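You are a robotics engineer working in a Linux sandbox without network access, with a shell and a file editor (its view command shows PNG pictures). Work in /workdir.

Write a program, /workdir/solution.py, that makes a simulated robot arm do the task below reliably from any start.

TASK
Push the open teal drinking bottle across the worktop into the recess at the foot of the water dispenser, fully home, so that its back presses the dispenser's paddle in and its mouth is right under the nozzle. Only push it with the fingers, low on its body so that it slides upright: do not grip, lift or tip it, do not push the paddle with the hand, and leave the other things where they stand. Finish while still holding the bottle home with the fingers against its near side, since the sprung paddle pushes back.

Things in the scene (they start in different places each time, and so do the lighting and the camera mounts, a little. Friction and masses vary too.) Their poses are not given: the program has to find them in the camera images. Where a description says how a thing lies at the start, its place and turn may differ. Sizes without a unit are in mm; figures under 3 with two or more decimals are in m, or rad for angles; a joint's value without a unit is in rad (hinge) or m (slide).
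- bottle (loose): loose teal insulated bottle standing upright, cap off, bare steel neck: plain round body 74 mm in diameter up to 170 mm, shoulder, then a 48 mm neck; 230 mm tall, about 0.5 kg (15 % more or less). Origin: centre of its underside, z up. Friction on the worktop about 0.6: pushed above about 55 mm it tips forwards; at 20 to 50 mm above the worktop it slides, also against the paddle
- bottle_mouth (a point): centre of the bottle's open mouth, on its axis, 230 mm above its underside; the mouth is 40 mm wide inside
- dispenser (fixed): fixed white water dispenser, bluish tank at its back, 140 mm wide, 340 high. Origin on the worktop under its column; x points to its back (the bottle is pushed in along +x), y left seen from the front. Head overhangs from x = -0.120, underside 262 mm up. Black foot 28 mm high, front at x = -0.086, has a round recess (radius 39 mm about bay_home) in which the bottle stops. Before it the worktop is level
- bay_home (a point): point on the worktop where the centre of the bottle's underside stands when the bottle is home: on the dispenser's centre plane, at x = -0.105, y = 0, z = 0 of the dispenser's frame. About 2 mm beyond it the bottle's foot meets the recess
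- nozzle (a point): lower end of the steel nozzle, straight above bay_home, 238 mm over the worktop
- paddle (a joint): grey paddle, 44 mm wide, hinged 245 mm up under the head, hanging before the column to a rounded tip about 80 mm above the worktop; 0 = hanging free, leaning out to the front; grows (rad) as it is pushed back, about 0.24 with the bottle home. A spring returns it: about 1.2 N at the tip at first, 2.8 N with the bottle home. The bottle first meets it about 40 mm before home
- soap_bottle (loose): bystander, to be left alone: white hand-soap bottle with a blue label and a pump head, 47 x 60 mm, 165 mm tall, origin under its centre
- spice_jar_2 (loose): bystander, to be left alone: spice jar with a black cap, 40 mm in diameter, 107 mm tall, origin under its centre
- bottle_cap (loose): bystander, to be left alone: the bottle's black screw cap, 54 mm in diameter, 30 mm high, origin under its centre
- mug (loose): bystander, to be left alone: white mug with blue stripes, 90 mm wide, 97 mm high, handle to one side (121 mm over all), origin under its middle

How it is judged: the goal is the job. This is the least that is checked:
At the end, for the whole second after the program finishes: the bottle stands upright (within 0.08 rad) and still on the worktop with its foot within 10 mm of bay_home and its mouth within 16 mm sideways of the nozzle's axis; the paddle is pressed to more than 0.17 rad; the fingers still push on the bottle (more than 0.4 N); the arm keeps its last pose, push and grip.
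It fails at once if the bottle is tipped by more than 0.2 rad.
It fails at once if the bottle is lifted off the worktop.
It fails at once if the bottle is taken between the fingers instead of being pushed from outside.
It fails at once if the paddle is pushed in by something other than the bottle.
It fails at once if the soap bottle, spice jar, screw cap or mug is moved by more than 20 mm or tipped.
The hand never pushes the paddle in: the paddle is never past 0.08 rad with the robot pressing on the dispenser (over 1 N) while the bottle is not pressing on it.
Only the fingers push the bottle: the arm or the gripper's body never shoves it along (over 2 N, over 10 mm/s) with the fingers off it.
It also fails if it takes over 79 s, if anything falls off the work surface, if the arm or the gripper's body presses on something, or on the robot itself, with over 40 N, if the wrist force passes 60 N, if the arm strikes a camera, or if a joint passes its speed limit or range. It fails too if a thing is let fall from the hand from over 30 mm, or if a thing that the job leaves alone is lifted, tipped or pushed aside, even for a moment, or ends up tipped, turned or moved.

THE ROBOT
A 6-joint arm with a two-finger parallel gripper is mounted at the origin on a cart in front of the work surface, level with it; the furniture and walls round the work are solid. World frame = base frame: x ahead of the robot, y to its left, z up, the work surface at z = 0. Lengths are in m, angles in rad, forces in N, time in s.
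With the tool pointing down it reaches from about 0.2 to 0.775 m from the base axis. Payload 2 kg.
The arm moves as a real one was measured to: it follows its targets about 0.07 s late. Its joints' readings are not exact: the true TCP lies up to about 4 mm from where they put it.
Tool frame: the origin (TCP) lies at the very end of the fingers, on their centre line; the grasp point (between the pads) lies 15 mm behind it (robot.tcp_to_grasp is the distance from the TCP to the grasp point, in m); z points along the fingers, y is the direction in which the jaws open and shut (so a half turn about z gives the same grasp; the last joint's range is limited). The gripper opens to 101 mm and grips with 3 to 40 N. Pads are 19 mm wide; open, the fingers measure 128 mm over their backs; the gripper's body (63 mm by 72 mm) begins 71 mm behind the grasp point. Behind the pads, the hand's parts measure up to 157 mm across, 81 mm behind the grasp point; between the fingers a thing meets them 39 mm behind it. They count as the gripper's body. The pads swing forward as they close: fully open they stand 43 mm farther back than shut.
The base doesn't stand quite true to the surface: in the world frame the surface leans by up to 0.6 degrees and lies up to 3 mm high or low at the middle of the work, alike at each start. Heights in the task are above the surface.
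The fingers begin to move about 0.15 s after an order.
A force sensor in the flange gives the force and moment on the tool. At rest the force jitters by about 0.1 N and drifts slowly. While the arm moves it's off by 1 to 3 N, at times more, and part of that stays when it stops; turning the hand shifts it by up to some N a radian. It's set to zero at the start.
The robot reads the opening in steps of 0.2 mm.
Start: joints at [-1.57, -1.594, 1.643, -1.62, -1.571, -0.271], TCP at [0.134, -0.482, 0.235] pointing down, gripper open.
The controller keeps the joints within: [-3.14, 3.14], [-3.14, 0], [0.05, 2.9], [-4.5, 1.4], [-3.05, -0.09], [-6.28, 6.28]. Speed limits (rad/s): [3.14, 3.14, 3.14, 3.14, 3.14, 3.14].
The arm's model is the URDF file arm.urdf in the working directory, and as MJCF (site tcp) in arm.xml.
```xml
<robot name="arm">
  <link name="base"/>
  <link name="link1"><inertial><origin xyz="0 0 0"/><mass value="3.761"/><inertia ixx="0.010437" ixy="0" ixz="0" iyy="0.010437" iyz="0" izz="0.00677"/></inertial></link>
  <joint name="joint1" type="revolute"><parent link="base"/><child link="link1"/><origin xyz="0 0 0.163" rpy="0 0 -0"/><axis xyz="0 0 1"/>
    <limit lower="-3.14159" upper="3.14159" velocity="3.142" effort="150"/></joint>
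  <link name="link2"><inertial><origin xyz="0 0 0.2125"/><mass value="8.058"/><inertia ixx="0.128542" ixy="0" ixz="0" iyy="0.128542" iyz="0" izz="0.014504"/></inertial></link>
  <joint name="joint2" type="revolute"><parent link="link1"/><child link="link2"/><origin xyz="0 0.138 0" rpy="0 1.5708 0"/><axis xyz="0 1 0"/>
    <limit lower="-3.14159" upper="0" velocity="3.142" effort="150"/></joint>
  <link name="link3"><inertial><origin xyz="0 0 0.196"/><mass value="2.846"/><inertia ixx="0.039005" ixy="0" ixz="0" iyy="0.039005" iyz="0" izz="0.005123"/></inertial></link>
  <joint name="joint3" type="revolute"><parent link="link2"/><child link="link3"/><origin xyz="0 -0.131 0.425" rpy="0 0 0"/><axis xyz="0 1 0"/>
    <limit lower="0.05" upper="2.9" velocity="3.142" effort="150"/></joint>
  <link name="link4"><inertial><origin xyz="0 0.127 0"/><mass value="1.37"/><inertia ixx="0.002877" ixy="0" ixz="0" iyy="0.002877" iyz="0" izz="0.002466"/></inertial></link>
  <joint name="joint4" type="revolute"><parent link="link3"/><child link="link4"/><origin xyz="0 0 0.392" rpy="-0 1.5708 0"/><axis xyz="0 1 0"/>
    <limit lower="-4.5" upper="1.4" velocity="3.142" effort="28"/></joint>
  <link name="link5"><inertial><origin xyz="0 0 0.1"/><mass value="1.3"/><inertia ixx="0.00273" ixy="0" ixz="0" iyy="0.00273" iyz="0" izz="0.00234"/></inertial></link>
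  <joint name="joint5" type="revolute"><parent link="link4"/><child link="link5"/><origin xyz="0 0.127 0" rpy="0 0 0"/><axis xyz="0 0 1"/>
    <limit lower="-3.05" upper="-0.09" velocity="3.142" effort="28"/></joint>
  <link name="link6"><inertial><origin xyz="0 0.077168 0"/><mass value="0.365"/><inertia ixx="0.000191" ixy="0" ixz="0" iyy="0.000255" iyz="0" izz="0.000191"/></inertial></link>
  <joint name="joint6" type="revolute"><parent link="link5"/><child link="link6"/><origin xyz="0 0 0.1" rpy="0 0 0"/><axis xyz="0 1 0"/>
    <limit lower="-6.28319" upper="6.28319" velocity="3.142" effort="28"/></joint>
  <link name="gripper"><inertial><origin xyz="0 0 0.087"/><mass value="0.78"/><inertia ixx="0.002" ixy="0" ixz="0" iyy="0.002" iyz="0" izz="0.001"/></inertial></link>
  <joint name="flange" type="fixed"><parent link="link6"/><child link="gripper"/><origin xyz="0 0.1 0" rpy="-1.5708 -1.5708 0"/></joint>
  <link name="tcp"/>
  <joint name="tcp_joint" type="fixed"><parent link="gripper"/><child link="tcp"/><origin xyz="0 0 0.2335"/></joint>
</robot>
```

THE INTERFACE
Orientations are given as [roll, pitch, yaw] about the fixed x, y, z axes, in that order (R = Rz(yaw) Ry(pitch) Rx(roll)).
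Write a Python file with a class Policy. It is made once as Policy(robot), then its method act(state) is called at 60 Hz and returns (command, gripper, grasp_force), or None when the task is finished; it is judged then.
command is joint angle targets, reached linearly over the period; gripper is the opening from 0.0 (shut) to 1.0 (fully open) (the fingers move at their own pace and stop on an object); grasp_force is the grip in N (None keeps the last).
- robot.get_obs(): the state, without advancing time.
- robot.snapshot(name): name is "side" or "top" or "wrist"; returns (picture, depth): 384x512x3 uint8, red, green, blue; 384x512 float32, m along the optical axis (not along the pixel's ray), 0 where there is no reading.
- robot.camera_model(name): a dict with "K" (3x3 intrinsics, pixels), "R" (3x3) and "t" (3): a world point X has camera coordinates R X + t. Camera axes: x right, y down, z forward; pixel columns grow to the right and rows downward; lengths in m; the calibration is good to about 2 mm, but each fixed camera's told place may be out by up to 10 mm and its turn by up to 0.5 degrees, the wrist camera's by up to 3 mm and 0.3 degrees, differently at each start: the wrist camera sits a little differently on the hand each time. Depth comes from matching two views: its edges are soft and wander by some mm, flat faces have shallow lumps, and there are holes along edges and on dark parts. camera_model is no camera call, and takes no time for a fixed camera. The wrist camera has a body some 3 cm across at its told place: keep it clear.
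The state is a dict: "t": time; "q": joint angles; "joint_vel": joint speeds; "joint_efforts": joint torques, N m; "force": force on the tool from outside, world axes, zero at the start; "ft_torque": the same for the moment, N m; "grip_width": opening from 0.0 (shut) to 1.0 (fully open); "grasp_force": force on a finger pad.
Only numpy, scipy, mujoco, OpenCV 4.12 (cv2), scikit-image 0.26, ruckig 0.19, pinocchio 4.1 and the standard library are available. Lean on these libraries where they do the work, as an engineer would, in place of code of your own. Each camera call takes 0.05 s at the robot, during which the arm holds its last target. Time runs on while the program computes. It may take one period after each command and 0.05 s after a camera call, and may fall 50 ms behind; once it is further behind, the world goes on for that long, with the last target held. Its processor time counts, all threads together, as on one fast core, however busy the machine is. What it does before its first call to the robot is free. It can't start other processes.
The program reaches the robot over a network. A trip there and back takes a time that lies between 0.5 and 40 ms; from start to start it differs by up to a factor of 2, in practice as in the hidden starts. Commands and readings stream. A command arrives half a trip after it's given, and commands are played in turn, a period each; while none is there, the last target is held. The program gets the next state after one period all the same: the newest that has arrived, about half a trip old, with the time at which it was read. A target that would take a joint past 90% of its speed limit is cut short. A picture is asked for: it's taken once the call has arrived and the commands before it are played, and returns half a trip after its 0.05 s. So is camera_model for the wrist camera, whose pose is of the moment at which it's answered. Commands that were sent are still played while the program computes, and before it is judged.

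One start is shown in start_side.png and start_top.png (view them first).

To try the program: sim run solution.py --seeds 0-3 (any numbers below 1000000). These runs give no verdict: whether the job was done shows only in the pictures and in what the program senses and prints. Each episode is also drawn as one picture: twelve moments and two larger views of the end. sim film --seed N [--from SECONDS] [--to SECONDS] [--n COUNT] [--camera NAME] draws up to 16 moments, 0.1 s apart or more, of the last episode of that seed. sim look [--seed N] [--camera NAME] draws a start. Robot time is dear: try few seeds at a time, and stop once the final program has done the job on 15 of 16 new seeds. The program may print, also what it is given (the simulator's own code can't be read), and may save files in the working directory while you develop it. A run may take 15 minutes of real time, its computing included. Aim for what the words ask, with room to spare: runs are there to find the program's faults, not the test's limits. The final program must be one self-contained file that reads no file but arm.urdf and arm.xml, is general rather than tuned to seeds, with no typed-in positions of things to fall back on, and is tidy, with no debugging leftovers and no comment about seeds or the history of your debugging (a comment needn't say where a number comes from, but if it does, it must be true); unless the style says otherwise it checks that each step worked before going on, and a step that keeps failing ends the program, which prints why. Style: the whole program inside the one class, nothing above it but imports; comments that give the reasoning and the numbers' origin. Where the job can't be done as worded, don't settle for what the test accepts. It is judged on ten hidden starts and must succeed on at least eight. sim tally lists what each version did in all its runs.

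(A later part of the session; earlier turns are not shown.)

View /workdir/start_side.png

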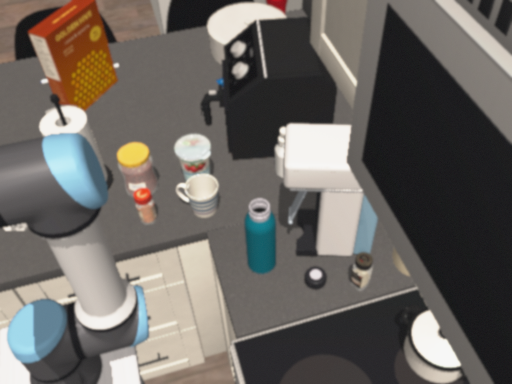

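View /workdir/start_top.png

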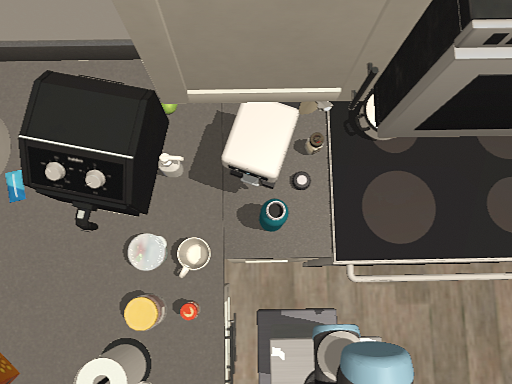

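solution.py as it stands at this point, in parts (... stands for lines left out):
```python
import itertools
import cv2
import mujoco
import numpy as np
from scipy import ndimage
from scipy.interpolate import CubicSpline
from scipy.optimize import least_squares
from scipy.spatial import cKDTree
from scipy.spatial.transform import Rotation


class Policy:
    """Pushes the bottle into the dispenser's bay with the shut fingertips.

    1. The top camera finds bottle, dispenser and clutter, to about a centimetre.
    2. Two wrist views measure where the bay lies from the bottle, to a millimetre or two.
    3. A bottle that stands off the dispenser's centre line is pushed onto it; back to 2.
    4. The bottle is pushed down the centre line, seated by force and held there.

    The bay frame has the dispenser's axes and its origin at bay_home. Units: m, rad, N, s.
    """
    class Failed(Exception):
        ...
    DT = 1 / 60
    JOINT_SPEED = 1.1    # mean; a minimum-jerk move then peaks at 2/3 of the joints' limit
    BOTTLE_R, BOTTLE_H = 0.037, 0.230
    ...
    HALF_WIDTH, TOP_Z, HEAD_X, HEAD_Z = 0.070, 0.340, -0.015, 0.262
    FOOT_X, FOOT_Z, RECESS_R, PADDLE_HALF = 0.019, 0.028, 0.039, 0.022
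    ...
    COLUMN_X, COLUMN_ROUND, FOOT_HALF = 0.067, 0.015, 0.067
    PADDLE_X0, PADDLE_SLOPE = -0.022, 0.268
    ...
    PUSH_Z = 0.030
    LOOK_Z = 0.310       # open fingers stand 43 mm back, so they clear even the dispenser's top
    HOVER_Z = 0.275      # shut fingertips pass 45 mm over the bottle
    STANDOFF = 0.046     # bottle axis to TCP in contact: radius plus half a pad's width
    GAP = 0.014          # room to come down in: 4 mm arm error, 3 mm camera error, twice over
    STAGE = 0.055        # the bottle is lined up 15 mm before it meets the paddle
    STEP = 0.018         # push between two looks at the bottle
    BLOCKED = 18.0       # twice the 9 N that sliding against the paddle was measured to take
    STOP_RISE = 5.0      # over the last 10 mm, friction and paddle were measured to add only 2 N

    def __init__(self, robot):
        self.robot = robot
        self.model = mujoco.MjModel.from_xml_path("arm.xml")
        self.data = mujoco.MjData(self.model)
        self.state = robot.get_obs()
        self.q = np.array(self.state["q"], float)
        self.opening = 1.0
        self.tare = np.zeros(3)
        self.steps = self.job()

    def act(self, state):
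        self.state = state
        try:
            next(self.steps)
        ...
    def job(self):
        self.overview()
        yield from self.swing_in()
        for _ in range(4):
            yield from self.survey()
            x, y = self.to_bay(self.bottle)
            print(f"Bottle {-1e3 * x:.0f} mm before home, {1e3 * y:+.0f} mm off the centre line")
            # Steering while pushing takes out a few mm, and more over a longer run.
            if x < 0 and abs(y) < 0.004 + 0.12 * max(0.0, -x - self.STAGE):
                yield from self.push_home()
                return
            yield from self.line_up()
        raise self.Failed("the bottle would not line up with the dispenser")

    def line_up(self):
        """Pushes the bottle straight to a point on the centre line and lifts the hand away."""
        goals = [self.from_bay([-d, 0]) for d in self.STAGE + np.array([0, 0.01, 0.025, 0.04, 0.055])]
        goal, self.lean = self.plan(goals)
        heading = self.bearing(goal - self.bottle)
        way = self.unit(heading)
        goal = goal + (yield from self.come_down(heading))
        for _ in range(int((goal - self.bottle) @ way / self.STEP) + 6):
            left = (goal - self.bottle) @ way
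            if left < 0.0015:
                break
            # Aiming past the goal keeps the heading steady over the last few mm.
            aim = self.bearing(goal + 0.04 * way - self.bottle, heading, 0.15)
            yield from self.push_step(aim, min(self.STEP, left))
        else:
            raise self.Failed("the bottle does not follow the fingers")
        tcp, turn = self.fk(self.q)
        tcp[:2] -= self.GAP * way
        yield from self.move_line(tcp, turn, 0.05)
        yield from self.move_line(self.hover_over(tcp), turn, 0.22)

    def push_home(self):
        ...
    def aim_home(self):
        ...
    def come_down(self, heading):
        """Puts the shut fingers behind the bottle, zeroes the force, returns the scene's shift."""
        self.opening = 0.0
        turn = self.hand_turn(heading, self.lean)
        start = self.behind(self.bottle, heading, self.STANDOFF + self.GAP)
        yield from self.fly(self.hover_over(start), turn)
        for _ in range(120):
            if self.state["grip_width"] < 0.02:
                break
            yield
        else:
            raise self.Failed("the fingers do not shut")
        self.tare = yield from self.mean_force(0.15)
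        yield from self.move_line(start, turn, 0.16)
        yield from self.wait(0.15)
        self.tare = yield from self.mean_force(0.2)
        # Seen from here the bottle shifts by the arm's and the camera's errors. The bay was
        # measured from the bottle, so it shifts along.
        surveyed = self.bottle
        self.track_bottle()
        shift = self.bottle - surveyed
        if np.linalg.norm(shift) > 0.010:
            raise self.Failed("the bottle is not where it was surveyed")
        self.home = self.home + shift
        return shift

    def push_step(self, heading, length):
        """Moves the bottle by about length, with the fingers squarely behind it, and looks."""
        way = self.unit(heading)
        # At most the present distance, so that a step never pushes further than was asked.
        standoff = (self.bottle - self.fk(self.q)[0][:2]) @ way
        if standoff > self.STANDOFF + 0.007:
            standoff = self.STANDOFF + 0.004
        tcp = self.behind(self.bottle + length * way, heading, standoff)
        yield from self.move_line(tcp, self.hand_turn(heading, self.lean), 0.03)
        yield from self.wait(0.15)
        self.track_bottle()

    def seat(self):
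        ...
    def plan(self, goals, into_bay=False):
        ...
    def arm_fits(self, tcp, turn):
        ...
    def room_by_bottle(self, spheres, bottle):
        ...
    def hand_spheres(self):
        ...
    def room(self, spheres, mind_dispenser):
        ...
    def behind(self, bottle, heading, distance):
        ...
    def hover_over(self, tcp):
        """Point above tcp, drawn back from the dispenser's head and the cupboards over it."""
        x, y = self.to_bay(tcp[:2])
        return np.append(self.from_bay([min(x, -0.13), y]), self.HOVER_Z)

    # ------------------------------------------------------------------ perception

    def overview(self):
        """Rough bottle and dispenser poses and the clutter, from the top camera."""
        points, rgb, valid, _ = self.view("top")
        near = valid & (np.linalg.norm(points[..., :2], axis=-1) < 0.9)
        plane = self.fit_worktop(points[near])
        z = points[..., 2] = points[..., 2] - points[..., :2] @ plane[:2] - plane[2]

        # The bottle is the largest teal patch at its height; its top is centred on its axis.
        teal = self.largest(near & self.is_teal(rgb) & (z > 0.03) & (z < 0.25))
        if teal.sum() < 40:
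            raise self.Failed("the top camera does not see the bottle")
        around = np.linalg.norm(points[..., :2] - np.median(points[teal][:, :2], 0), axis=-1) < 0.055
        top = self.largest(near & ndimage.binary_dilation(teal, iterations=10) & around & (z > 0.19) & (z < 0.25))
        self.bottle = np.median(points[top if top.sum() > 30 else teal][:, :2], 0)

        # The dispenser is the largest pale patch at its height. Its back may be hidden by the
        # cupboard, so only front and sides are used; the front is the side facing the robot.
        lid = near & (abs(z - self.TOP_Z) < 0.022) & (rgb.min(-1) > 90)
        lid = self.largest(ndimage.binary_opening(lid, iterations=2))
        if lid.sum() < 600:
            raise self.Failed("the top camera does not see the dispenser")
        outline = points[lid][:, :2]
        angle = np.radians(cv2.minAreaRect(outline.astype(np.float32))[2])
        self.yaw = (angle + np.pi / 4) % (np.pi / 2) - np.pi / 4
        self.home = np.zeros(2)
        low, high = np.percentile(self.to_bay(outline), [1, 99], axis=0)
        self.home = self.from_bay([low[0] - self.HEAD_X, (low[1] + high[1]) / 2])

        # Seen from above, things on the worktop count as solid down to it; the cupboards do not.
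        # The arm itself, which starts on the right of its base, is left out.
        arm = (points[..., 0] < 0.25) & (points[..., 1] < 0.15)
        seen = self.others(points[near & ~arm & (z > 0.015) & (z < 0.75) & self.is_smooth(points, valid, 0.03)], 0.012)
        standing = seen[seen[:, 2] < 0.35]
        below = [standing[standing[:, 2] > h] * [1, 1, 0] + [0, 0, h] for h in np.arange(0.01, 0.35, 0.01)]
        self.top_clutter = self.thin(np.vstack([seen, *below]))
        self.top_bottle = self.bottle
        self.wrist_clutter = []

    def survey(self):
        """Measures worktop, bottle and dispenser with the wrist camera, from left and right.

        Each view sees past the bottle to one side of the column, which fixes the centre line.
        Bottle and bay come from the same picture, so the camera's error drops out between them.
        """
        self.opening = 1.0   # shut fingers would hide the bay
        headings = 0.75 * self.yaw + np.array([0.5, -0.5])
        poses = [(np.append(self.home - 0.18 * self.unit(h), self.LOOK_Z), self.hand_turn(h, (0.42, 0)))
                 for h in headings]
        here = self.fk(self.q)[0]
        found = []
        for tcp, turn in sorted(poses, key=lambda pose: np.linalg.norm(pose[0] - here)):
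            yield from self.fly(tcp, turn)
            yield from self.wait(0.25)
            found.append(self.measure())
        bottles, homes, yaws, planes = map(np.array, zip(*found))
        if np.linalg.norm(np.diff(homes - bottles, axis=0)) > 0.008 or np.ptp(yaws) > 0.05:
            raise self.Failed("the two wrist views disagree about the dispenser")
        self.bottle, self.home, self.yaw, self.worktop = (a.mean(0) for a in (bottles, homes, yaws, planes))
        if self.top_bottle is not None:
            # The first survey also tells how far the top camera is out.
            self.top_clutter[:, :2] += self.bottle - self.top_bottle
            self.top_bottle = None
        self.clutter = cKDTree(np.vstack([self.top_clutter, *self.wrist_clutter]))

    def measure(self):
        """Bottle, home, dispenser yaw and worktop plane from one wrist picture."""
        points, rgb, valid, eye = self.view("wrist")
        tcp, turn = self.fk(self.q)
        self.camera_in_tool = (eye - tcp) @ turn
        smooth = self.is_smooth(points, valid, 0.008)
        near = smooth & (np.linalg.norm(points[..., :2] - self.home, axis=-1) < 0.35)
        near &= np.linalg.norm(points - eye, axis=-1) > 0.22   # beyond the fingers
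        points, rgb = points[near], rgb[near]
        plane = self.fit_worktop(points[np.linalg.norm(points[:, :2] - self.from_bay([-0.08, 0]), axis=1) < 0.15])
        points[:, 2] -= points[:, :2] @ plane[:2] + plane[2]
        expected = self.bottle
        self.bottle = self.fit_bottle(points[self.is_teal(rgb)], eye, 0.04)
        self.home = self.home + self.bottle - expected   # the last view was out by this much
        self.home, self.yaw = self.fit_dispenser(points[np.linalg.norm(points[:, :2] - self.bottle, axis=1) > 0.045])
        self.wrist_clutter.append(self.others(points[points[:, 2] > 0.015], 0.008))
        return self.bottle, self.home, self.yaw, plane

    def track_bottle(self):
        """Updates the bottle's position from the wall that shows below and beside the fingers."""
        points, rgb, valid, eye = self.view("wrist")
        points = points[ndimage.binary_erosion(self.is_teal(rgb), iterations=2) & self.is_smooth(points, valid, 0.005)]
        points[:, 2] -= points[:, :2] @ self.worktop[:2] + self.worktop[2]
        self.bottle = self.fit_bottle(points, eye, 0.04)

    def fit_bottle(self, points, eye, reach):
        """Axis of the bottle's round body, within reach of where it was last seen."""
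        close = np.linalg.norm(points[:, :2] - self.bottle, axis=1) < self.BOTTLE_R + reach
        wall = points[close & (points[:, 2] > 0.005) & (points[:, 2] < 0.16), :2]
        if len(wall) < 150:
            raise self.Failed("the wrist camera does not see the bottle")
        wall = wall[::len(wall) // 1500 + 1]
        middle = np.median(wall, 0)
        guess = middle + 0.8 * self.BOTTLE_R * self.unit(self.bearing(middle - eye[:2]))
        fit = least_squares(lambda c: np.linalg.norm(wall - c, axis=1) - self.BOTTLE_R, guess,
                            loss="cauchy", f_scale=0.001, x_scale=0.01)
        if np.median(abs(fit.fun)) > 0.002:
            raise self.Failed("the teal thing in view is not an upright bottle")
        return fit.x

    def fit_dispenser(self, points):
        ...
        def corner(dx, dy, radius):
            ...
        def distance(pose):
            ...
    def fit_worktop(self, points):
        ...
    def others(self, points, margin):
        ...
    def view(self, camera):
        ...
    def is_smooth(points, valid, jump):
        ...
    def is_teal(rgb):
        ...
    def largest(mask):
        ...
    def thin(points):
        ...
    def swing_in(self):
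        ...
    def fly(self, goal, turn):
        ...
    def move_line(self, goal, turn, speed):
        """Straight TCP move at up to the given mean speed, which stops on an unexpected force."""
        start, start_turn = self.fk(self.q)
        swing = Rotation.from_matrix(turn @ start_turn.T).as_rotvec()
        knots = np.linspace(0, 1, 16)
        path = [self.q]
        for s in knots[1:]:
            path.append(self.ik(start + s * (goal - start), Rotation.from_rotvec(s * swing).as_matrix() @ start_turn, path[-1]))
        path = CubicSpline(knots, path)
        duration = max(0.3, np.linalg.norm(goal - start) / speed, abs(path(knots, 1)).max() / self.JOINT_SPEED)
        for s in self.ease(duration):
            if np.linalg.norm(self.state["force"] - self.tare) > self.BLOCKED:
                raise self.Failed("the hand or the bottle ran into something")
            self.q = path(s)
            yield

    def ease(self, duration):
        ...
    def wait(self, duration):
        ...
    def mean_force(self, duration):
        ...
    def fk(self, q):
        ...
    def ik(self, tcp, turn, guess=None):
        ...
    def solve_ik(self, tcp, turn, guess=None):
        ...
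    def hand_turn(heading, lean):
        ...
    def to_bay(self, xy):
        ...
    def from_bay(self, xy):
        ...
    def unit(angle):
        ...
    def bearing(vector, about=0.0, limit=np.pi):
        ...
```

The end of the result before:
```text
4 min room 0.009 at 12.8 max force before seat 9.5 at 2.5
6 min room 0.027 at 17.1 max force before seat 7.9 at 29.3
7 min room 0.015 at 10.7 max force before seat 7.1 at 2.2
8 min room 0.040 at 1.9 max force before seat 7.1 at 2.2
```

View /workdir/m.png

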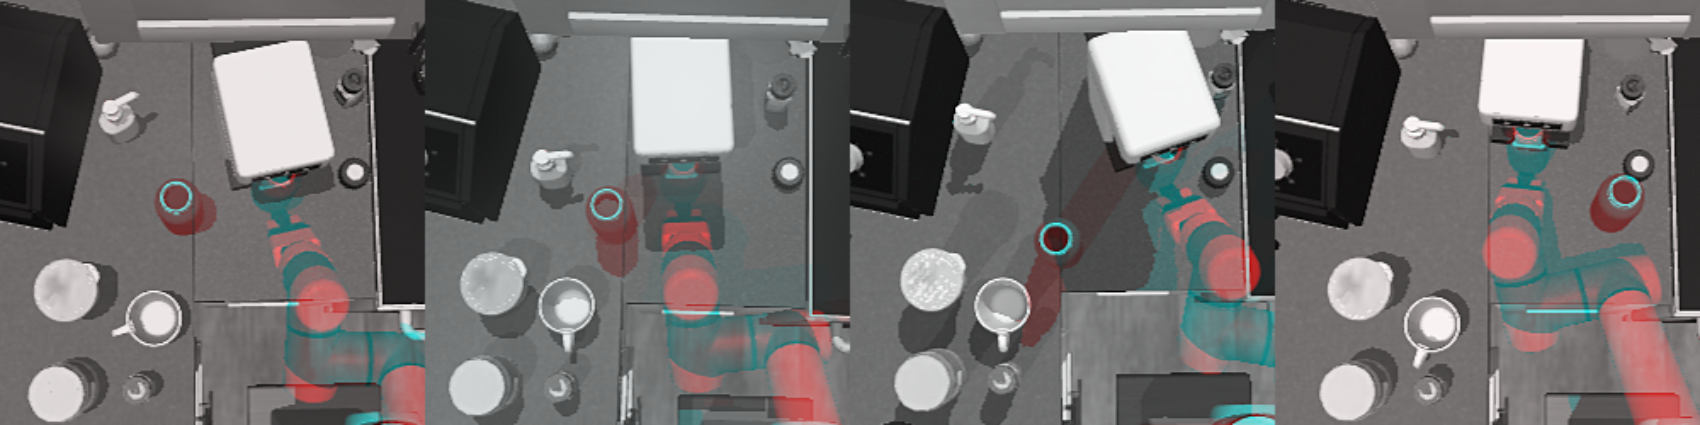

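```bash
cd /workdir; python3 - <<'E'
s=open('solution.py').read()
def R(a,b,n=1):
    global s
    assert s.count(a)>=1,a
    s=s.replace(a,b)
R("to about a centimetre.","to a centimetre or two.")
R("        self.overview()\n","        self.retry(self.overview)\n")
R("found.append(self.measure())","found.append(self.retry(self.measure))")
R("        self.track_bottle()\n","        self.retry(self.track_bottle)\n")
R(", eye, 0.04)",", eye)")
R("def fit_bottle(self, points, eye, reach):","def fit_bottle(self, points, eye):")
R("within reach of where it was last seen","within 40 mm of where it was last seen")
R("self.BOTTLE_R + reach","self.BOTTLE_R + 0.04")
R("heading, 0.15)","heading, 0.1)")
R("twice the 9 N that sliding against the paddle was measured to take","twice the 8 to 9 N measured while sliding against the paddle")
R("    def overview(self):",'''    def retry(self, look):
        """Depth noise differs from picture to picture, so a look gets three tries."""
        for _ in range(2):
            try:
                return look()
            except self.Failed as why:
                print(f"Looking again: {why}")
        return look()

    def overview(self):''')
R('''        # At most the present distance, so that a step never pushes further than was asked.
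        standoff = (self.bottle - self.fk(self.q)[0][:2]) @ way
        if standoff > self.STANDOFF + 0.007:
            standoff = self.STANDOFF + 0.004
''','''        # In contact the measured distance holds, camera error and all. Out of contact, a
        # generous guess makes the step fall short rather than overshoot.
        standoff = (self.bottle - self.fk(self.q)[0][:2]) @ way
        if standoff > self.STANDOFF + 0.007:
            standoff = self.STANDOFF + 0.004
''')
R('''            path.append(self.ik(start + s * (goal - start), Rotation.from_rotvec(s * swing).as_matrix() @ start_turn, path[-1]))
''','''            between = Rotation.from_rotvec(s * swing).as_matrix() @ start_turn
            path.append(self.ik(start + s * (goal - start), between, path[-1]))
''')
R('''        seen = self.others(points[near & ~arm & (z > 0.015) & (z < 0.75) & self.is_smooth(points, valid, 0.03)], 0.012)
''','''        solid = near & ~arm & (z > 0.015) & (z < 0.75) & self.is_smooth(points, valid, 0.03)
        seen = self.others(points[solid], 0.012)
''')
R('''        self.tare = np.zeros(3)
''','''        self.tare = np.zeros(3)
        self.lean = None                            # the hand's (tilt, roll) in the present push
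        self.bottle = self.home = self.yaw = None   # world xy of both, and the bay frame's turn
        self.worktop = self.camera_in_tool = None
        self.top_bottle = self.top_clutter = self.clutter = None
        self.wrist_clutter = []
''')
R("        self.top_bottle = self.bottle\n        self.wrist_clutter = []\n","        self.top_bottle = self.bottle\n")
R('''            raise self.Failed("the fingers do not shut")
''','''            raise self.Failed("the fingers do not shut")
''')
open('solution.py','w').write(s)
E
python3 -c "
import cv2,numpy as np
from solution import Policy as P
from scipy import ndimage
o=[]
for s in range(7,71):
    im=cv2.imread(f'pics/look_{s+1}.png')[70:300,140:360,::-1];o.append((int(P.largest(P.is_teal(im)).sum()),s))
print(sorted(o)[:8])"; cat solution.py
```

```text
[(168, 21), (209, 54), (227, 63), (235, 25), (235, 42), (244, 34), (251, 24), (252, 15)]
import itertools

import cv2
import mujoco
import numpy as np
from scipy import ndimage
from scipy.interpolate import CubicSpline
from scipy.optimize import least_squares
from scipy.spatial import cKDTree
from scipy.spatial.transform import Rotation


class Policy:
    """Pushes the bottle into the dispenser's bay with the shut fingertips.

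    1. The top camera finds bottle, dispenser and clutter, to a centimetre or two.
    2. Two wrist views measure where the bay lies from the bottle, to a millimetre or two.
    3. A bottle that stands off the dispenser's centre line is pushed onto it; back to 2.
    4. The bottle is pushed down the centre line, seated by force and held there.

    The bay frame has the dispenser's axes and its origin at bay_home. Units: m, rad, N, s.
    """

    class Failed(Exception):
        """A step did not work; the message says why."""

    DT = 1 / 60
    JOINT_SPEED = 1.1    # mean; a minimum-jerk move then peaks at 2/3 of the joints' limit
    BOTTLE_R, BOTTLE_H = 0.037, 0.230

    # Dispenser in the bay frame. From the task:
    HALF_WIDTH, TOP_Z, HEAD_X, HEAD_Z = 0.070, 0.340, -0.015, 0.262
    FOOT_X, FOOT_Z, RECESS_R, PADDLE_HALF = 0.019, 0.028, 0.039, 0.022
    # Measured in wrist depth pictures; the free paddle's face is x = PADDLE_X0 + PADDLE_SLOPE z.
    COLUMN_X, COLUMN_ROUND, FOOT_HALF = 0.067, 0.015, 0.067
    PADDLE_X0, PADDLE_SLOPE = -0.022, 0.268

    # The leaning fingertips touch 4 mm above the TCP: mid-way in the band of 20 to 50 mm in
    # which the bottle slides, and hardly above the foot, over which it could be levered.
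    PUSH_Z = 0.030
    LOOK_Z = 0.310       # open fingers stand 43 mm back, so they clear even the dispenser's top
    HOVER_Z = 0.275      # shut fingertips pass 45 mm over the bottle
    STANDOFF = 0.046     # bottle axis to TCP in contact: radius plus half a pad's width
    GAP = 0.014          # room to come down in: 4 mm arm error, 3 mm camera error, twice over
    STAGE = 0.055        # the bottle is lined up 15 mm before it meets the paddle
    STEP = 0.018         # push between two looks at the bottle
    BLOCKED = 18.0       # twice the 8 to 9 N measured while sliding against the paddle
    STOP_RISE = 5.0      # over the last 10 mm, friction and paddle were measured to add only 2 N

    def __init__(self, robot):
        self.robot = robot
        self.model = mujoco.MjModel.from_xml_path("arm.xml")
        self.data = mujoco.MjData(self.model)
        self.state = robot.get_obs()
        self.q = np.array(self.state["q"], float)
        self.opening = 1.0
        self.tare = np.zeros(3)
        self.lean = None                            # the hand's (tilt, roll) in the present push
        self.bottle = self.home = self.yaw = None   # world xy of both, and the bay frame's turn
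        self.worktop = self.camera_in_tool = None
        self.top_bottle = self.top_clutter = self.clutter = None
        self.wrist_clutter = []
        self.steps = self.job()

    def act(self, state):
        self.state = state
        try:
            next(self.steps)
        except StopIteration:
            return None
        except self.Failed as why:
            print(f"Gave up at {state['t']:.1f} s: {why}")
            return None
        return self.q.copy(), self.opening, 20.0

    # ------------------------------------------------------------------ the job

    def job(self):
        self.retry(self.overview)
        yield from self.swing_in()
        for _ in range(4):
            yield from self.survey()
            x, y = self.to_bay(self.bottle)
            print(f"Bottle {-1e3 * x:.0f} mm before home, {1e3 * y:+.0f} mm off the centre line")
            # Steering while pushing takes out a few mm, and more over a longer run.
            if x < 0 and abs(y) < 0.004 + 0.12 * max(0.0, -x - self.STAGE):
                yield from self.push_home()
                return
            yield from self.line_up()
        raise self.Failed("the bottle would not line up with the dispenser")

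    def line_up(self):
        """Pushes the bottle straight to a point on the centre line and lifts the hand away."""
        goals = [self.from_bay([-d, 0]) for d in self.STAGE + np.array([0, 0.01, 0.025, 0.04, 0.055])]
        goal, self.lean = self.plan(goals)
        heading = self.bearing(goal - self.bottle)
        way = self.unit(heading)
        goal = goal + (yield from self.come_down(heading))
        for _ in range(int((goal - self.bottle) @ way / self.STEP) + 6):
            left = (goal - self.bottle) @ way
            if left < 0.0015:
                break
            # Aiming past the goal keeps the heading steady over the last few mm.
            aim = self.bearing(goal + 0.04 * way - self.bottle, heading, 0.1)
            yield from self.push_step(aim, min(self.STEP, left))
        else:
            raise self.Failed("the bottle does not follow the fingers")
        tcp, turn = self.fk(self.q)
        tcp[:2] -= self.GAP * way
        yield from self.move_line(tcp, turn, 0.05)
        yield from self.move_line(self.hover_over(tcp), turn, 0.22)

    def push_home(self):
        """Pushes the bottle down the centre line, through the paddle, into the recess."""
        _, self.lean = self.plan([self.home], into_bay=True)
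        yield from self.come_down(self.aim_home())
        for _ in range(int(-self.to_bay(self.bottle)[0] / self.STEP) + 6):
            left = -self.to_bay(self.bottle)[0] - 0.008   # the last 8 mm go by feel
            if left < 0.003:
                break
            yield from self.push_step(self.aim_home(), min(self.STEP, left))
        else:
            raise self.Failed("the bottle does not follow the fingers")
        yield from self.seat()

    def aim_home(self):
        """Heading for a point of the centre line 35 mm ahead of the bottle."""
        ahead = self.from_bay([self.to_bay(self.bottle)[0] + 0.035, 0])
        return self.bearing(ahead - self.bottle, self.yaw, 0.2)

    def come_down(self, heading):
        """Puts the shut fingers behind the bottle, zeroes the force, returns the scene's shift."""
        self.opening = 0.0
        turn = self.hand_turn(heading, self.lean)
        start = self.behind(self.bottle, heading, self.STANDOFF + self.GAP)
        yield from self.fly(self.hover_over(start), turn)
        for _ in range(120):
            if self.state["grip_width"] < 0.02:
                break
            yield
        else:
            raise self.Failed("the fingers do not shut")
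        self.tare = yield from self.mean_force(0.15)
        yield from self.move_line(start, turn, 0.16)
        yield from self.wait(0.15)
        self.tare = yield from self.mean_force(0.2)
        # Seen from here the bottle shifts by the arm's and the camera's errors. The bay was
        # measured from the bottle, so it shifts along.
        surveyed = self.bottle
        self.retry(self.track_bottle)
        shift = self.bottle - surveyed
        if np.linalg.norm(shift) > 0.010:
            raise self.Failed("the bottle is not where it was surveyed")
        self.home = self.home + shift
        return shift

    def push_step(self, heading, length):
        """Moves the bottle by about length, with the fingers squarely behind it, and looks."""
        way = self.unit(heading)
        # In contact the measured distance holds, camera error and all. Out of contact, a
        # generous guess makes the step fall short rather than overshoot.
        standoff = (self.bottle - self.fk(self.q)[0][:2]) @ way
        if standoff > self.STANDOFF + 0.007:
            standoff = self.STANDOFF + 0.004
        tcp = self.behind(self.bottle + length * way, heading, standoff)
        yield from self.move_line(tcp, self.hand_turn(heading, self.lean), 0.03)
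        yield from self.wait(0.15)
        self.retry(self.track_bottle)

    def seat(self):
        """Creeps on until the recess stops the bottle, and checks that it stays home."""
        tcp, turn = self.fk(self.q)
        way = np.append(self.unit(self.yaw), 0)
        stopped = -((yield from self.mean_force(0.2)) - self.tare) @ way + self.STOP_RISE
        travel = 0.0
        for _ in range(6):
            while -(self.state["force"] - self.tare) @ way < stopped:
                travel += 0.003 * self.DT   # the contact is stiff, and the arm 0.1 s late
                if travel > 0.022:
                    raise self.Failed("no stop was felt where the recess should be")
                self.q = self.ik(tcp + travel * way, turn, self.q)
                yield
            yield from self.wait(0.5)
            push = -((yield from self.mean_force(0.3)) - self.tare) @ way
            if push > stopped - 1.0:   # else it was the sensor's error in motion
                break
        else:
            raise self.Failed("the push on the bottle does not last")
        self.retry(self.track_bottle)
        x, y = self.to_bay(self.bottle)
        if np.hypot(x, y) > 0.007:
            raise self.Failed(f"the bottle jammed at ({1e3 * x:+.0f}, {1e3 * y:+.0f}) mm from home")
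        print(f"Home to within ({1e3 * x:+.1f}, {1e3 * y:+.1f}) mm, held with {push:.1f} N")

    # ------------------------------------------------------------------ planning

    def plan(self, goals, into_bay=False):
        """The goal and the hand's lean (tilt, roll) that leave the most room.

        The hand tilts back from the tall bottle: 17 degrees just keep its body off it, and much
        more than 26 would fold the elbow to its limit. Rolling about the push direction keeps
        the fingers' edge square to the bottle but swings hand and camera clear of the clutter.
        """
        hand = self.hand_spheres()
        body = np.array([[0, 0, z, self.BOTTLE_R] for z in np.arange(0.015, 0.2, 0.025)])
        leans = list(itertools.product(np.radians([26, 21, 17]), np.radians(np.arange(-40, 41, 8))))
        options = []
        for goal in goals:
            heading = self.yaw if into_bay else self.bearing(goal - self.bottle)
            room = [self.room(body + [*p, 0, 0], not into_bay) for p in np.linspace(self.bottle, goal, 20)]
            # The bottle may start close to something, but then must not get any closer.
            bottle_room = min(room) - min(room[0] - 0.002, 0.003)
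            if bottle_room < 0:
                continue
            start = self.behind(self.bottle, heading, self.STANDOFF + self.GAP)
            end = self.behind(goal, heading, self.STANDOFF)
            route = [self.hover_over(start), start, end]
            if not into_bay:
                away = self.behind(goal, heading, self.STANDOFF + self.GAP)
                route += [away, self.hover_over(away)]
            legs = [np.linspace(a, b, int(np.linalg.norm(b - a) / 0.015) + 2) for a, b in zip(route, route[1:])]
            for tilt, roll in leans:
                turn = self.hand_turn(heading, (tilt, roll))
                turned = np.column_stack([hand[:, :3] @ turn.T, hand[:, 3]])
                swept = [(np.pad(leg, ((0, 0), (0, 1)))[:, None] + turned).reshape(-1, 4) for leg in legs]
                down = self.room_by_bottle(swept[0], self.bottle)
                up = 1.0 if into_bay else self.room_by_bottle(swept[-1], goal)
                if min(down, up) < 0.008:
                    continue
                hand_room = self.room(np.vstack(swept), True)
                if hand_room > 0.005:
                    # Room counts up to what is ample; then a level hand and a short way win.
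                    score = (min(hand_room, 0.025) + min(bottle_room, 0.008) - 0.008 * abs(roll)
                             + 0.02 * tilt - 0.04 * np.linalg.norm(goal - self.home))
                    options.append((score, hand_room, goal, (tilt, roll), route, turn))
        for _, hand_room, goal, lean, route, turn in sorted(options, key=lambda option: -option[0]):
            if all(self.arm_fits(tcp, turn) for tcp in route):
                print(f"Pushing {1e3 * np.linalg.norm(goal - self.bottle):.0f} mm, "
                      f"with {1e3 * hand_room:.0f} mm or more of room round the hand")
                return goal, lean
        raise self.Failed("there is no room to push the bottle without touching something else")

    def arm_fits(self, tcp, turn):
        """Whether the pose is in reach with the housings at the forearm's end clear of things."""
        q = self.solve_ik(tcp, turn)
        if q is None:
            return False
        self.fk(q)
        housings = np.linspace(self.data.body("link4").xpos, self.data.body("link5").xpos, 4)
        return self.room(np.column_stack([housings, np.full(4, 0.06)]), True) > 0.005

    def room_by_bottle(self, spheres, bottle):
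        """Least gap between the spheres and a bottle standing at the given place."""
        beside = np.linalg.norm(spheres[:, :2] - bottle, axis=1) - self.BOTTLE_R
        above = spheres[:, 2] - self.BOTTLE_H
        return (np.hypot(np.maximum(beside, 0), np.maximum(above, 0)) - spheres[:, 3]).min()

    def hand_spheres(self):
        """Rows (x, y, z, radius) in the tool frame that cover shut hand, wrist and camera."""
        tips = [[0, y, z, 0.011] for y in (-0.005, 0.005) for z in (-0.008, -0.024)]
        links = [[0, y, z, 0.015] for y in (-0.015, 0.015) for z in (-0.045, -0.065, -0.085, -0.1)]
        body = [[0, 0, z, 0.040] for z in (-0.125, -0.16, -0.195, -0.23)]
        wrist = [[0, 0, z, 0.055] for z in (-0.28, -0.335)]
        return np.array(tips + links + body + wrist + [[*self.camera_in_tool, 0.022]])

    def room(self, spheres, mind_dispenser):
        """Least gap between the spheres and the surroundings, up to 40 mm."""
        centres, radii = spheres[:, :3], spheres[:, 3]
        gaps = self.clutter.query(centres, distance_upper_bound=radii.max() + 0.04)[0]
        if mind_dispenser:
            p = np.column_stack([self.to_bay(centres[:, :2]), centres[:, 2]])
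            w, back = self.HALF_WIDTH, 0.3
            for low, high in (([self.FOOT_X, -w, 0], [back, w, self.FOOT_Z]),
                              ([self.COLUMN_X, -w, 0], [back, w, self.TOP_Z]),
                              ([self.HEAD_X, -w, self.HEAD_Z], [back, w, self.TOP_Z]),
                              ([-0.003, -self.PADDLE_HALF, 0.08], [back, self.PADDLE_HALF, self.HEAD_Z])):
                gaps = np.minimum(gaps, np.linalg.norm(p - np.clip(p, low, high), axis=1))
        return min(0.04, (gaps - radii).min())

    def behind(self, bottle, heading, distance):
        """TCP position at pushing height, the given distance behind the bottle's axis."""
        xy = bottle - distance * self.unit(heading)
        return np.append(xy, self.worktop @ [*xy, 1] + self.PUSH_Z)

    def hover_over(self, tcp):
        """Point above tcp, drawn back from the dispenser's head and the cupboards over it."""
        x, y = self.to_bay(tcp[:2])
        return np.append(self.from_bay([min(x, -0.13), y]), self.HOVER_Z)
< truncated lines 290-309 >
...st teal patch at its height; its top is centred on its axis.
        teal = self.largest(near & self.is_teal(rgb) & (z > 0.03) & (z < 0.25))
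        if teal.sum() < 40:
            raise self.Failed("the top camera does not see the bottle")
        around = np.linalg.norm(points[..., :2] - np.median(points[teal][:, :2], 0), axis=-1) < 0.055
        top = self.largest(near & ndimage.binary_dilation(teal, iterations=10) & around & (z > 0.19) & (z < 0.25))
        self.bottle = np.median(points[top if top.sum() > 30 else teal][:, :2], 0)

        # The dispenser is the largest pale patch at its height. Its back may be hidden by the
        # cupboard, so only front and sides are used; the front is the side facing the robot.
        lid = near & (abs(z - self.TOP_Z) < 0.022) & (rgb.min(-1) > 90)
        lid = self.largest(ndimage.binary_opening(lid, iterations=2))
        if lid.sum() < 600:
            raise self.Failed("the top camera does not see the dispenser")
        outline = points[lid][:, :2]
        angle = np.radians(cv2.minAreaRect(outline.astype(np.float32))[2])
        self.yaw = (angle + np.pi / 4) % (np.pi / 2) - np.pi / 4
        self.home = np.zeros(2)
        low, high = np.percentile(self.to_bay(outline), [1, 99], axis=0)
        self.home = self.from_bay([low[0] - self.HEAD_X, (low[1] + high[1]) / 2])

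        # Seen from above, things on the worktop count as solid down to it; the cupboards do not.
        # The arm itself, which starts on the right of its base, is left out.
        arm = (points[..., 0] < 0.25) & (points[..., 1] < 0.15)
        solid = near & ~arm & (z > 0.015) & (z < 0.75) & self.is_smooth(points, valid, 0.03)
        seen = self.others(points[solid], 0.012)
        standing = seen[seen[:, 2] < 0.35]
        below = [standing[standing[:, 2] > h] * [1, 1, 0] + [0, 0, h] for h in np.arange(0.01, 0.35, 0.01)]
        self.top_clutter = self.thin(np.vstack([seen, *below]))
        self.top_bottle = self.bottle

    def survey(self):
        """Measures worktop, bottle and dispenser with the wrist camera, from left and right.

        Each view sees past the bottle to one side of the column, which fixes the centre line.
        Bottle and bay come from the same picture, so the camera's error drops out between them.
        """
        self.opening = 1.0   # shut fingers would hide the bay
        headings = 0.75 * self.yaw + np.array([0.5, -0.5])
        poses = [(np.append(self.home - 0.18 * self.unit(h), self.LOOK_Z), self.hand_turn(h, (0.42, 0)))
                 for h in headings]
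        here = self.fk(self.q)[0]
        found = []
        for tcp, turn in sorted(poses, key=lambda pose: np.linalg.norm(pose[0] - here)):
            yield from self.fly(tcp, turn)
            yield from self.wait(0.25)
            found.append(self.retry(self.measure))
        bottles, homes, yaws, planes = map(np.array, zip(*found))
        if np.linalg.norm(np.diff(homes - bottles, axis=0)) > 0.008 or np.ptp(yaws) > 0.05:
            raise self.Failed("the two wrist views disagree about the dispenser")
        self.bottle, self.home, self.yaw, self.worktop = (a.mean(0) for a in (bottles, homes, yaws, planes))
        if self.top_bottle is not None:
            # The first survey also tells how far the top camera is out.
            self.top_clutter[:, :2] += self.bottle - self.top_bottle
            self.top_bottle = None
        self.clutter = cKDTree(np.vstack([self.top_clutter, *self.wrist_clutter]))

    def measure(self):
        """Bottle, home, dispenser yaw and worktop plane from one wrist picture."""
        points, rgb, valid, eye = self.view("wrist")
        tcp, turn = self.fk(self.q)
        self.camera_in_tool = (eye - tcp) @ turn
        smooth = self.is_smooth(points, valid, 0.008)
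        near = smooth & (np.linalg.norm(points[..., :2] - self.home, axis=-1) < 0.35)
        near &= np.linalg.norm(points - eye, axis=-1) > 0.22   # beyond the fingers
        points, rgb = points[near], rgb[near]
        plane = self.fit_worktop(points[np.linalg.norm(points[:, :2] - self.from_bay([-0.08, 0]), axis=1) < 0.15])
        points[:, 2] -= points[:, :2] @ plane[:2] + plane[2]
        expected = self.bottle
        self.bottle = self.fit_bottle(points[self.is_teal(rgb)], eye)
        self.home = self.home + self.bottle - expected   # the last view was out by this much
        self.home, self.yaw = self.fit_dispenser(points[np.linalg.norm(points[:, :2] - self.bottle, axis=1) > 0.045])
        self.wrist_clutter.append(self.others(points[points[:, 2] > 0.015], 0.008))
        return self.bottle, self.home, self.yaw, plane

    def track_bottle(self):
        """Updates the bottle's position from the wall that shows below and beside the fingers."""
        points, rgb, valid, eye = self.view("wrist")
        points = points[ndimage.binary_erosion(self.is_teal(rgb), iterations=2) & self.is_smooth(points, valid, 0.005)]
        points[:, 2] -= points[:, :2] @ self.worktop[:2] + self.worktop[2]
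        self.bottle = self.fit_bottle(points, eye)

    def fit_bottle(self, points, eye):
        """Axis of the bottle's round body, within 40 mm of where it was last seen."""
        close = np.linalg.norm(points[:, :2] - self.bottle, axis=1) < self.BOTTLE_R + 0.04
        wall = points[close & (points[:, 2] > 0.005) & (points[:, 2] < 0.16), :2]
        if len(wall) < 150:
            raise self.Failed("the wrist camera does not see the bottle")
        wall = wall[::len(wall) // 1500 + 1]
        middle = np.median(wall, 0)
        guess = middle + 0.8 * self.BOTTLE_R * self.unit(self.bearing(middle - eye[:2]))
        fit = least_squares(lambda c: np.linalg.norm(wall - c, axis=1) - self.BOTTLE_R, guess,
                            loss="cauchy", f_scale=0.001, x_scale=0.01)
        if np.median(abs(fit.fun)) > 0.002:
            raise self.Failed("the teal thing in view is not an upright bottle")
        return fit.x

    def fit_dispenser(self, points):
        """Home and yaw that lay the outlines of foot, column and paddle onto the points."""
        x, y = self.to_bay(points[:, :2]).T
        z = points[:, 2]
        upright = ((z > 0.006) & (z < self.FOOT_Z - 0.006)) | ((z > self.FOOT_Z + 0.008) & (z < 0.23))
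        points = points[upright & (x > -0.025) & (x < 0.135) & (abs(y) < self.HALF_WIDTH + 0.02)]
        if len(points) < 400:
            raise self.Failed("the wrist camera does not see the dispenser")
        points = points[::len(points) // 3000 + 1]
        z = points[:, 2]

        def corner(dx, dy, radius):
            dx, dy = dx + radius, dy + radius
            return np.hypot(np.maximum(dx, 0), np.maximum(dy, 0)) + np.minimum(np.maximum(dx, dy), 0) - radius

        def distance(pose):
            offset = points[:, :2] - pose[:2]
            x, y = offset @ self.unit(pose[2]), abs(offset @ self.unit(pose[2] + np.pi / 2))
            foot = np.maximum(corner(self.FOOT_X - x, y - self.FOOT_HALF, 0), self.RECESS_R - np.hypot(x, y))
            column = corner(self.COLUMN_X - x, y - self.HALF_WIDTH, self.COLUMN_ROUND)
            paddle = np.hypot(x - self.PADDLE_X0 - self.PADDLE_SLOPE * z, np.maximum(y - self.PADDLE_HALF, 0))
            lower = np.where((z < self.FOOT_Z) & (x < self.COLUMN_X), foot, column)
            return np.where((z > 0.075) & (paddle < abs(column)), paddle, lower)

        pose = np.append(self.home, self.yaw)
        for scale in (0.006, 0.001):
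            fit = least_squares(distance, pose, loss="cauchy", f_scale=scale, x_scale=[0.01, 0.01, 0.1])
            pose = fit.x
        if np.median(abs(fit.fun)) > 0.002:
            raise self.Failed("the dispenser's shape does not fit the wrist picture")
        return pose[:2], pose[2]

    def fit_worktop(self, points):
        """(a, b, c) of the plane z = a x + b y + c through the points near z = 0."""
        plane = np.zeros(3)
        rows = np.column_stack([points[:, :2], np.ones(len(points))])
        for band in (0.03, 0.012, 0.005, 0.003):
            on = abs(rows @ plane - points[:, 2]) < band
            if on.sum() < 500:
                raise self.Failed("the worktop is not in view")
            plane = np.linalg.lstsq(rows[on], points[on, 2], rcond=None)[0]
        return plane

    def others(self, points, margin):
        """The points that belong to neither bottle nor dispenser, thinned, without strays."""
        x, y = self.to_bay(points[:, :2]).T
        bottle = np.linalg.norm(points[:, :2] - self.bottle, axis=1) < self.BOTTLE_R + margin
        dispenser = (x > self.HEAD_X - margin) & (abs(y) < self.HALF_WIDTH + margin) & (points[:, 2] < 0.4)
        points = self.thin(points[~bottle & ~dispenser])
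        return points[cKDTree(points).query(points, k=6)[0][:, -1] < 0.012]

    def view(self, camera):
        """World point and colour of each pixel, which have depth, and the camera's place."""
        rgb, depth = self.robot.snapshot(camera)
        model = self.robot.camera_model(camera)
        k, r, t = (np.asarray(model[key]) for key in "KRt")
        v, u = np.indices(depth.shape)
        rays = np.stack([(u - k[0, 2]) / k[0, 0], (v - k[1, 2]) / k[1, 1], np.ones(depth.shape)], -1)
        return (rays * depth[..., None] - t) @ r, rgb, depth > 0, -t @ r

    @staticmethod
    def is_smooth(points, valid, jump):
        """Pixels within jump of all four neighbours: no specks, no smear from depth edges."""
        down = np.linalg.norm(np.diff(points, axis=0), axis=-1) < jump
        across = np.linalg.norm(np.diff(points, axis=1), axis=-1) < jump
        return valid & np.pad(down[1:, 1:-1] & down[:-1, 1:-1] & across[1:-1, 1:] & across[1:-1, :-1], 1)

    @staticmethod
    def is_teal(rgb):
        """By ratios, so that it holds in shade: little red, and about as much blue as green."""
        r, g, b = np.moveaxis(rgb.astype(np.float32), -1, 0)
        return (r < 0.72 * g - 4) & (b > 0.7 * g) & (b < 1.45 * g)

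    @staticmethod
    def largest(mask):
        labels, count = ndimage.label(mask)
        return labels == 1 + np.bincount(labels[mask])[1:].argmax() if count else mask

    @staticmethod
    def thin(points):
        """One point for each 4 mm cell."""
        cells = np.round(points / 0.004).astype(np.int64) @ [1, 1 << 12, 1 << 24]
        return points[np.unique(cells, return_index=True)[1]]

    # ------------------------------------------------------------------ motion

    def swing_in(self):
        """Swings the arm round to the front, drawn in to stay over the aisle, clear of everything."""
        start = self.q
        goal = self.ik(np.array([0.38, 0.0, self.LOOK_Z]), self.hand_turn(0.45, (0.4, 0)))
        for s in self.ease(abs(goal - start).max() / self.JOINT_SPEED):
            self.q = start + s * (goal - start)
            yield

    def fly(self, goal, turn):
        """Move above the bottle. It is straight, as an arc would bulge towards the dispenser."""
        self.tare = yield from self.mean_force(0.15)   # turning the hand shifts the sensor's zero
        yield from self.move_line(goal, turn, 0.22)

    def move_line(self, goal, turn, speed):
        """Straight TCP move at up to the given mean speed, which stops on an unexpected force."""
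        start, start_turn = self.fk(self.q)
        swing = Rotation.from_matrix(turn @ start_turn.T).as_rotvec()
        knots = np.linspace(0, 1, 16)
        path = [self.q]
        for s in knots[1:]:
            between = Rotation.from_rotvec(s * swing).as_matrix() @ start_turn
            path.append(self.ik(start + s * (goal - start), between, path[-1]))
        path = CubicSpline(knots, path)
        duration = max(0.3, np.linalg.norm(goal - start) / speed, abs(path(knots, 1)).max() / self.JOINT_SPEED)
        for s in self.ease(duration):
            if np.linalg.norm(self.state["force"] - self.tare) > self.BLOCKED:
                raise self.Failed("the hand or the bottle ran into something")
            self.q = path(s)
            yield

    def ease(self, duration):
        """Minimum-jerk progress from 0 to 1, one value a period."""
        u = np.linspace(0, 1, int(duration / self.DT) + 2)[1:]
        return u ** 3 * (10 - 15 * u + 6 * u ** 2)

    def wait(self, duration):
        for _ in range(round(duration / self.DT)):
            yield

    def mean_force(self, duration):
        readings = []
        for _ in self.wait(duration):
            yield
            readings.append(self.state["force"])
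        return np.mean(readings, axis=0)

    # ------------------------------------------------------------------ geometry

    def fk(self, q):
        self.data.qpos[:] = q
        mujoco.mj_kinematics(self.model, self.data)
        site = self.data.site("tcp")
        return site.xpos.copy(), site.xmat.reshape(3, 3).copy()

    def ik(self, tcp, turn, guess=None):
        q = self.solve_ik(tcp, turn, guess)
        if q is None:
            raise self.Failed("a pose is out of the arm's reach")
        return q

    def solve_ik(self, tcp, turn, guess=None):
        """Damped Newton steps; None if they fail or end within 0.1 rad of a joint limit."""
        if guess is None:
            # Elbow up, hand down; the last joint near -pi leaves half a turn free either way.
            guess = [0.1, -1.5, 2.2, -2.4, -1.57, -np.pi - self.bearing(-turn[:2, 0])]
        q = np.array(guess)
        jacobian = np.zeros((6, 6))
        for _ in range(60):
            now, now_turn = self.fk(q)
            error = np.append(tcp - now, Rotation.from_matrix(turn @ now_turn.T).as_rotvec())
            if abs(error).max() < 1e-6:
                low, high = self.model.jnt_range.T
                return q if np.all((q > low + 0.1) & (q < high - 0.1)) else None
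            mujoco.mj_comPos(self.model, self.data)
            mujoco.mj_jacSite(self.model, self.data, jacobian[:3], jacobian[3:], self.model.site("tcp").id)
            step = np.linalg.solve(jacobian.T @ jacobian + 1e-5 * np.eye(6), jacobian.T @ error)
            q += step * min(1.0, 0.3 / abs(step).max())
        return None

    @staticmethod
    def hand_turn(heading, lean):
        """Fingers down and towards heading, with the camera behind them, looking forwards."""
        tilt, roll = lean
        return Rotation.from_euler("ZXY", [heading, roll, np.pi - tilt]).as_matrix()

    def to_bay(self, xy):
        return (np.asarray(xy) - self.home) @ np.column_stack([self.unit(self.yaw), self.unit(self.yaw + np.pi / 2)])

    def from_bay(self, xy):
        return self.home + xy[0] * self.unit(self.yaw) + xy[1] * self.unit(self.yaw + np.pi / 2)

    @staticmethod
    def unit(angle):
        return np.array([np.cos(angle), np.sin(angle)])

    @staticmethod
    def bearing(vector, about=0.0, limit=np.pi):
        """Direction of vector, kept within limit of the angle about."""
        off = (np.arctan2(vector[1], vector[0]) - about + np.pi) % (2 * np.pi) - np.pi
        return about + np.clip(off, -limit, limit)
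```

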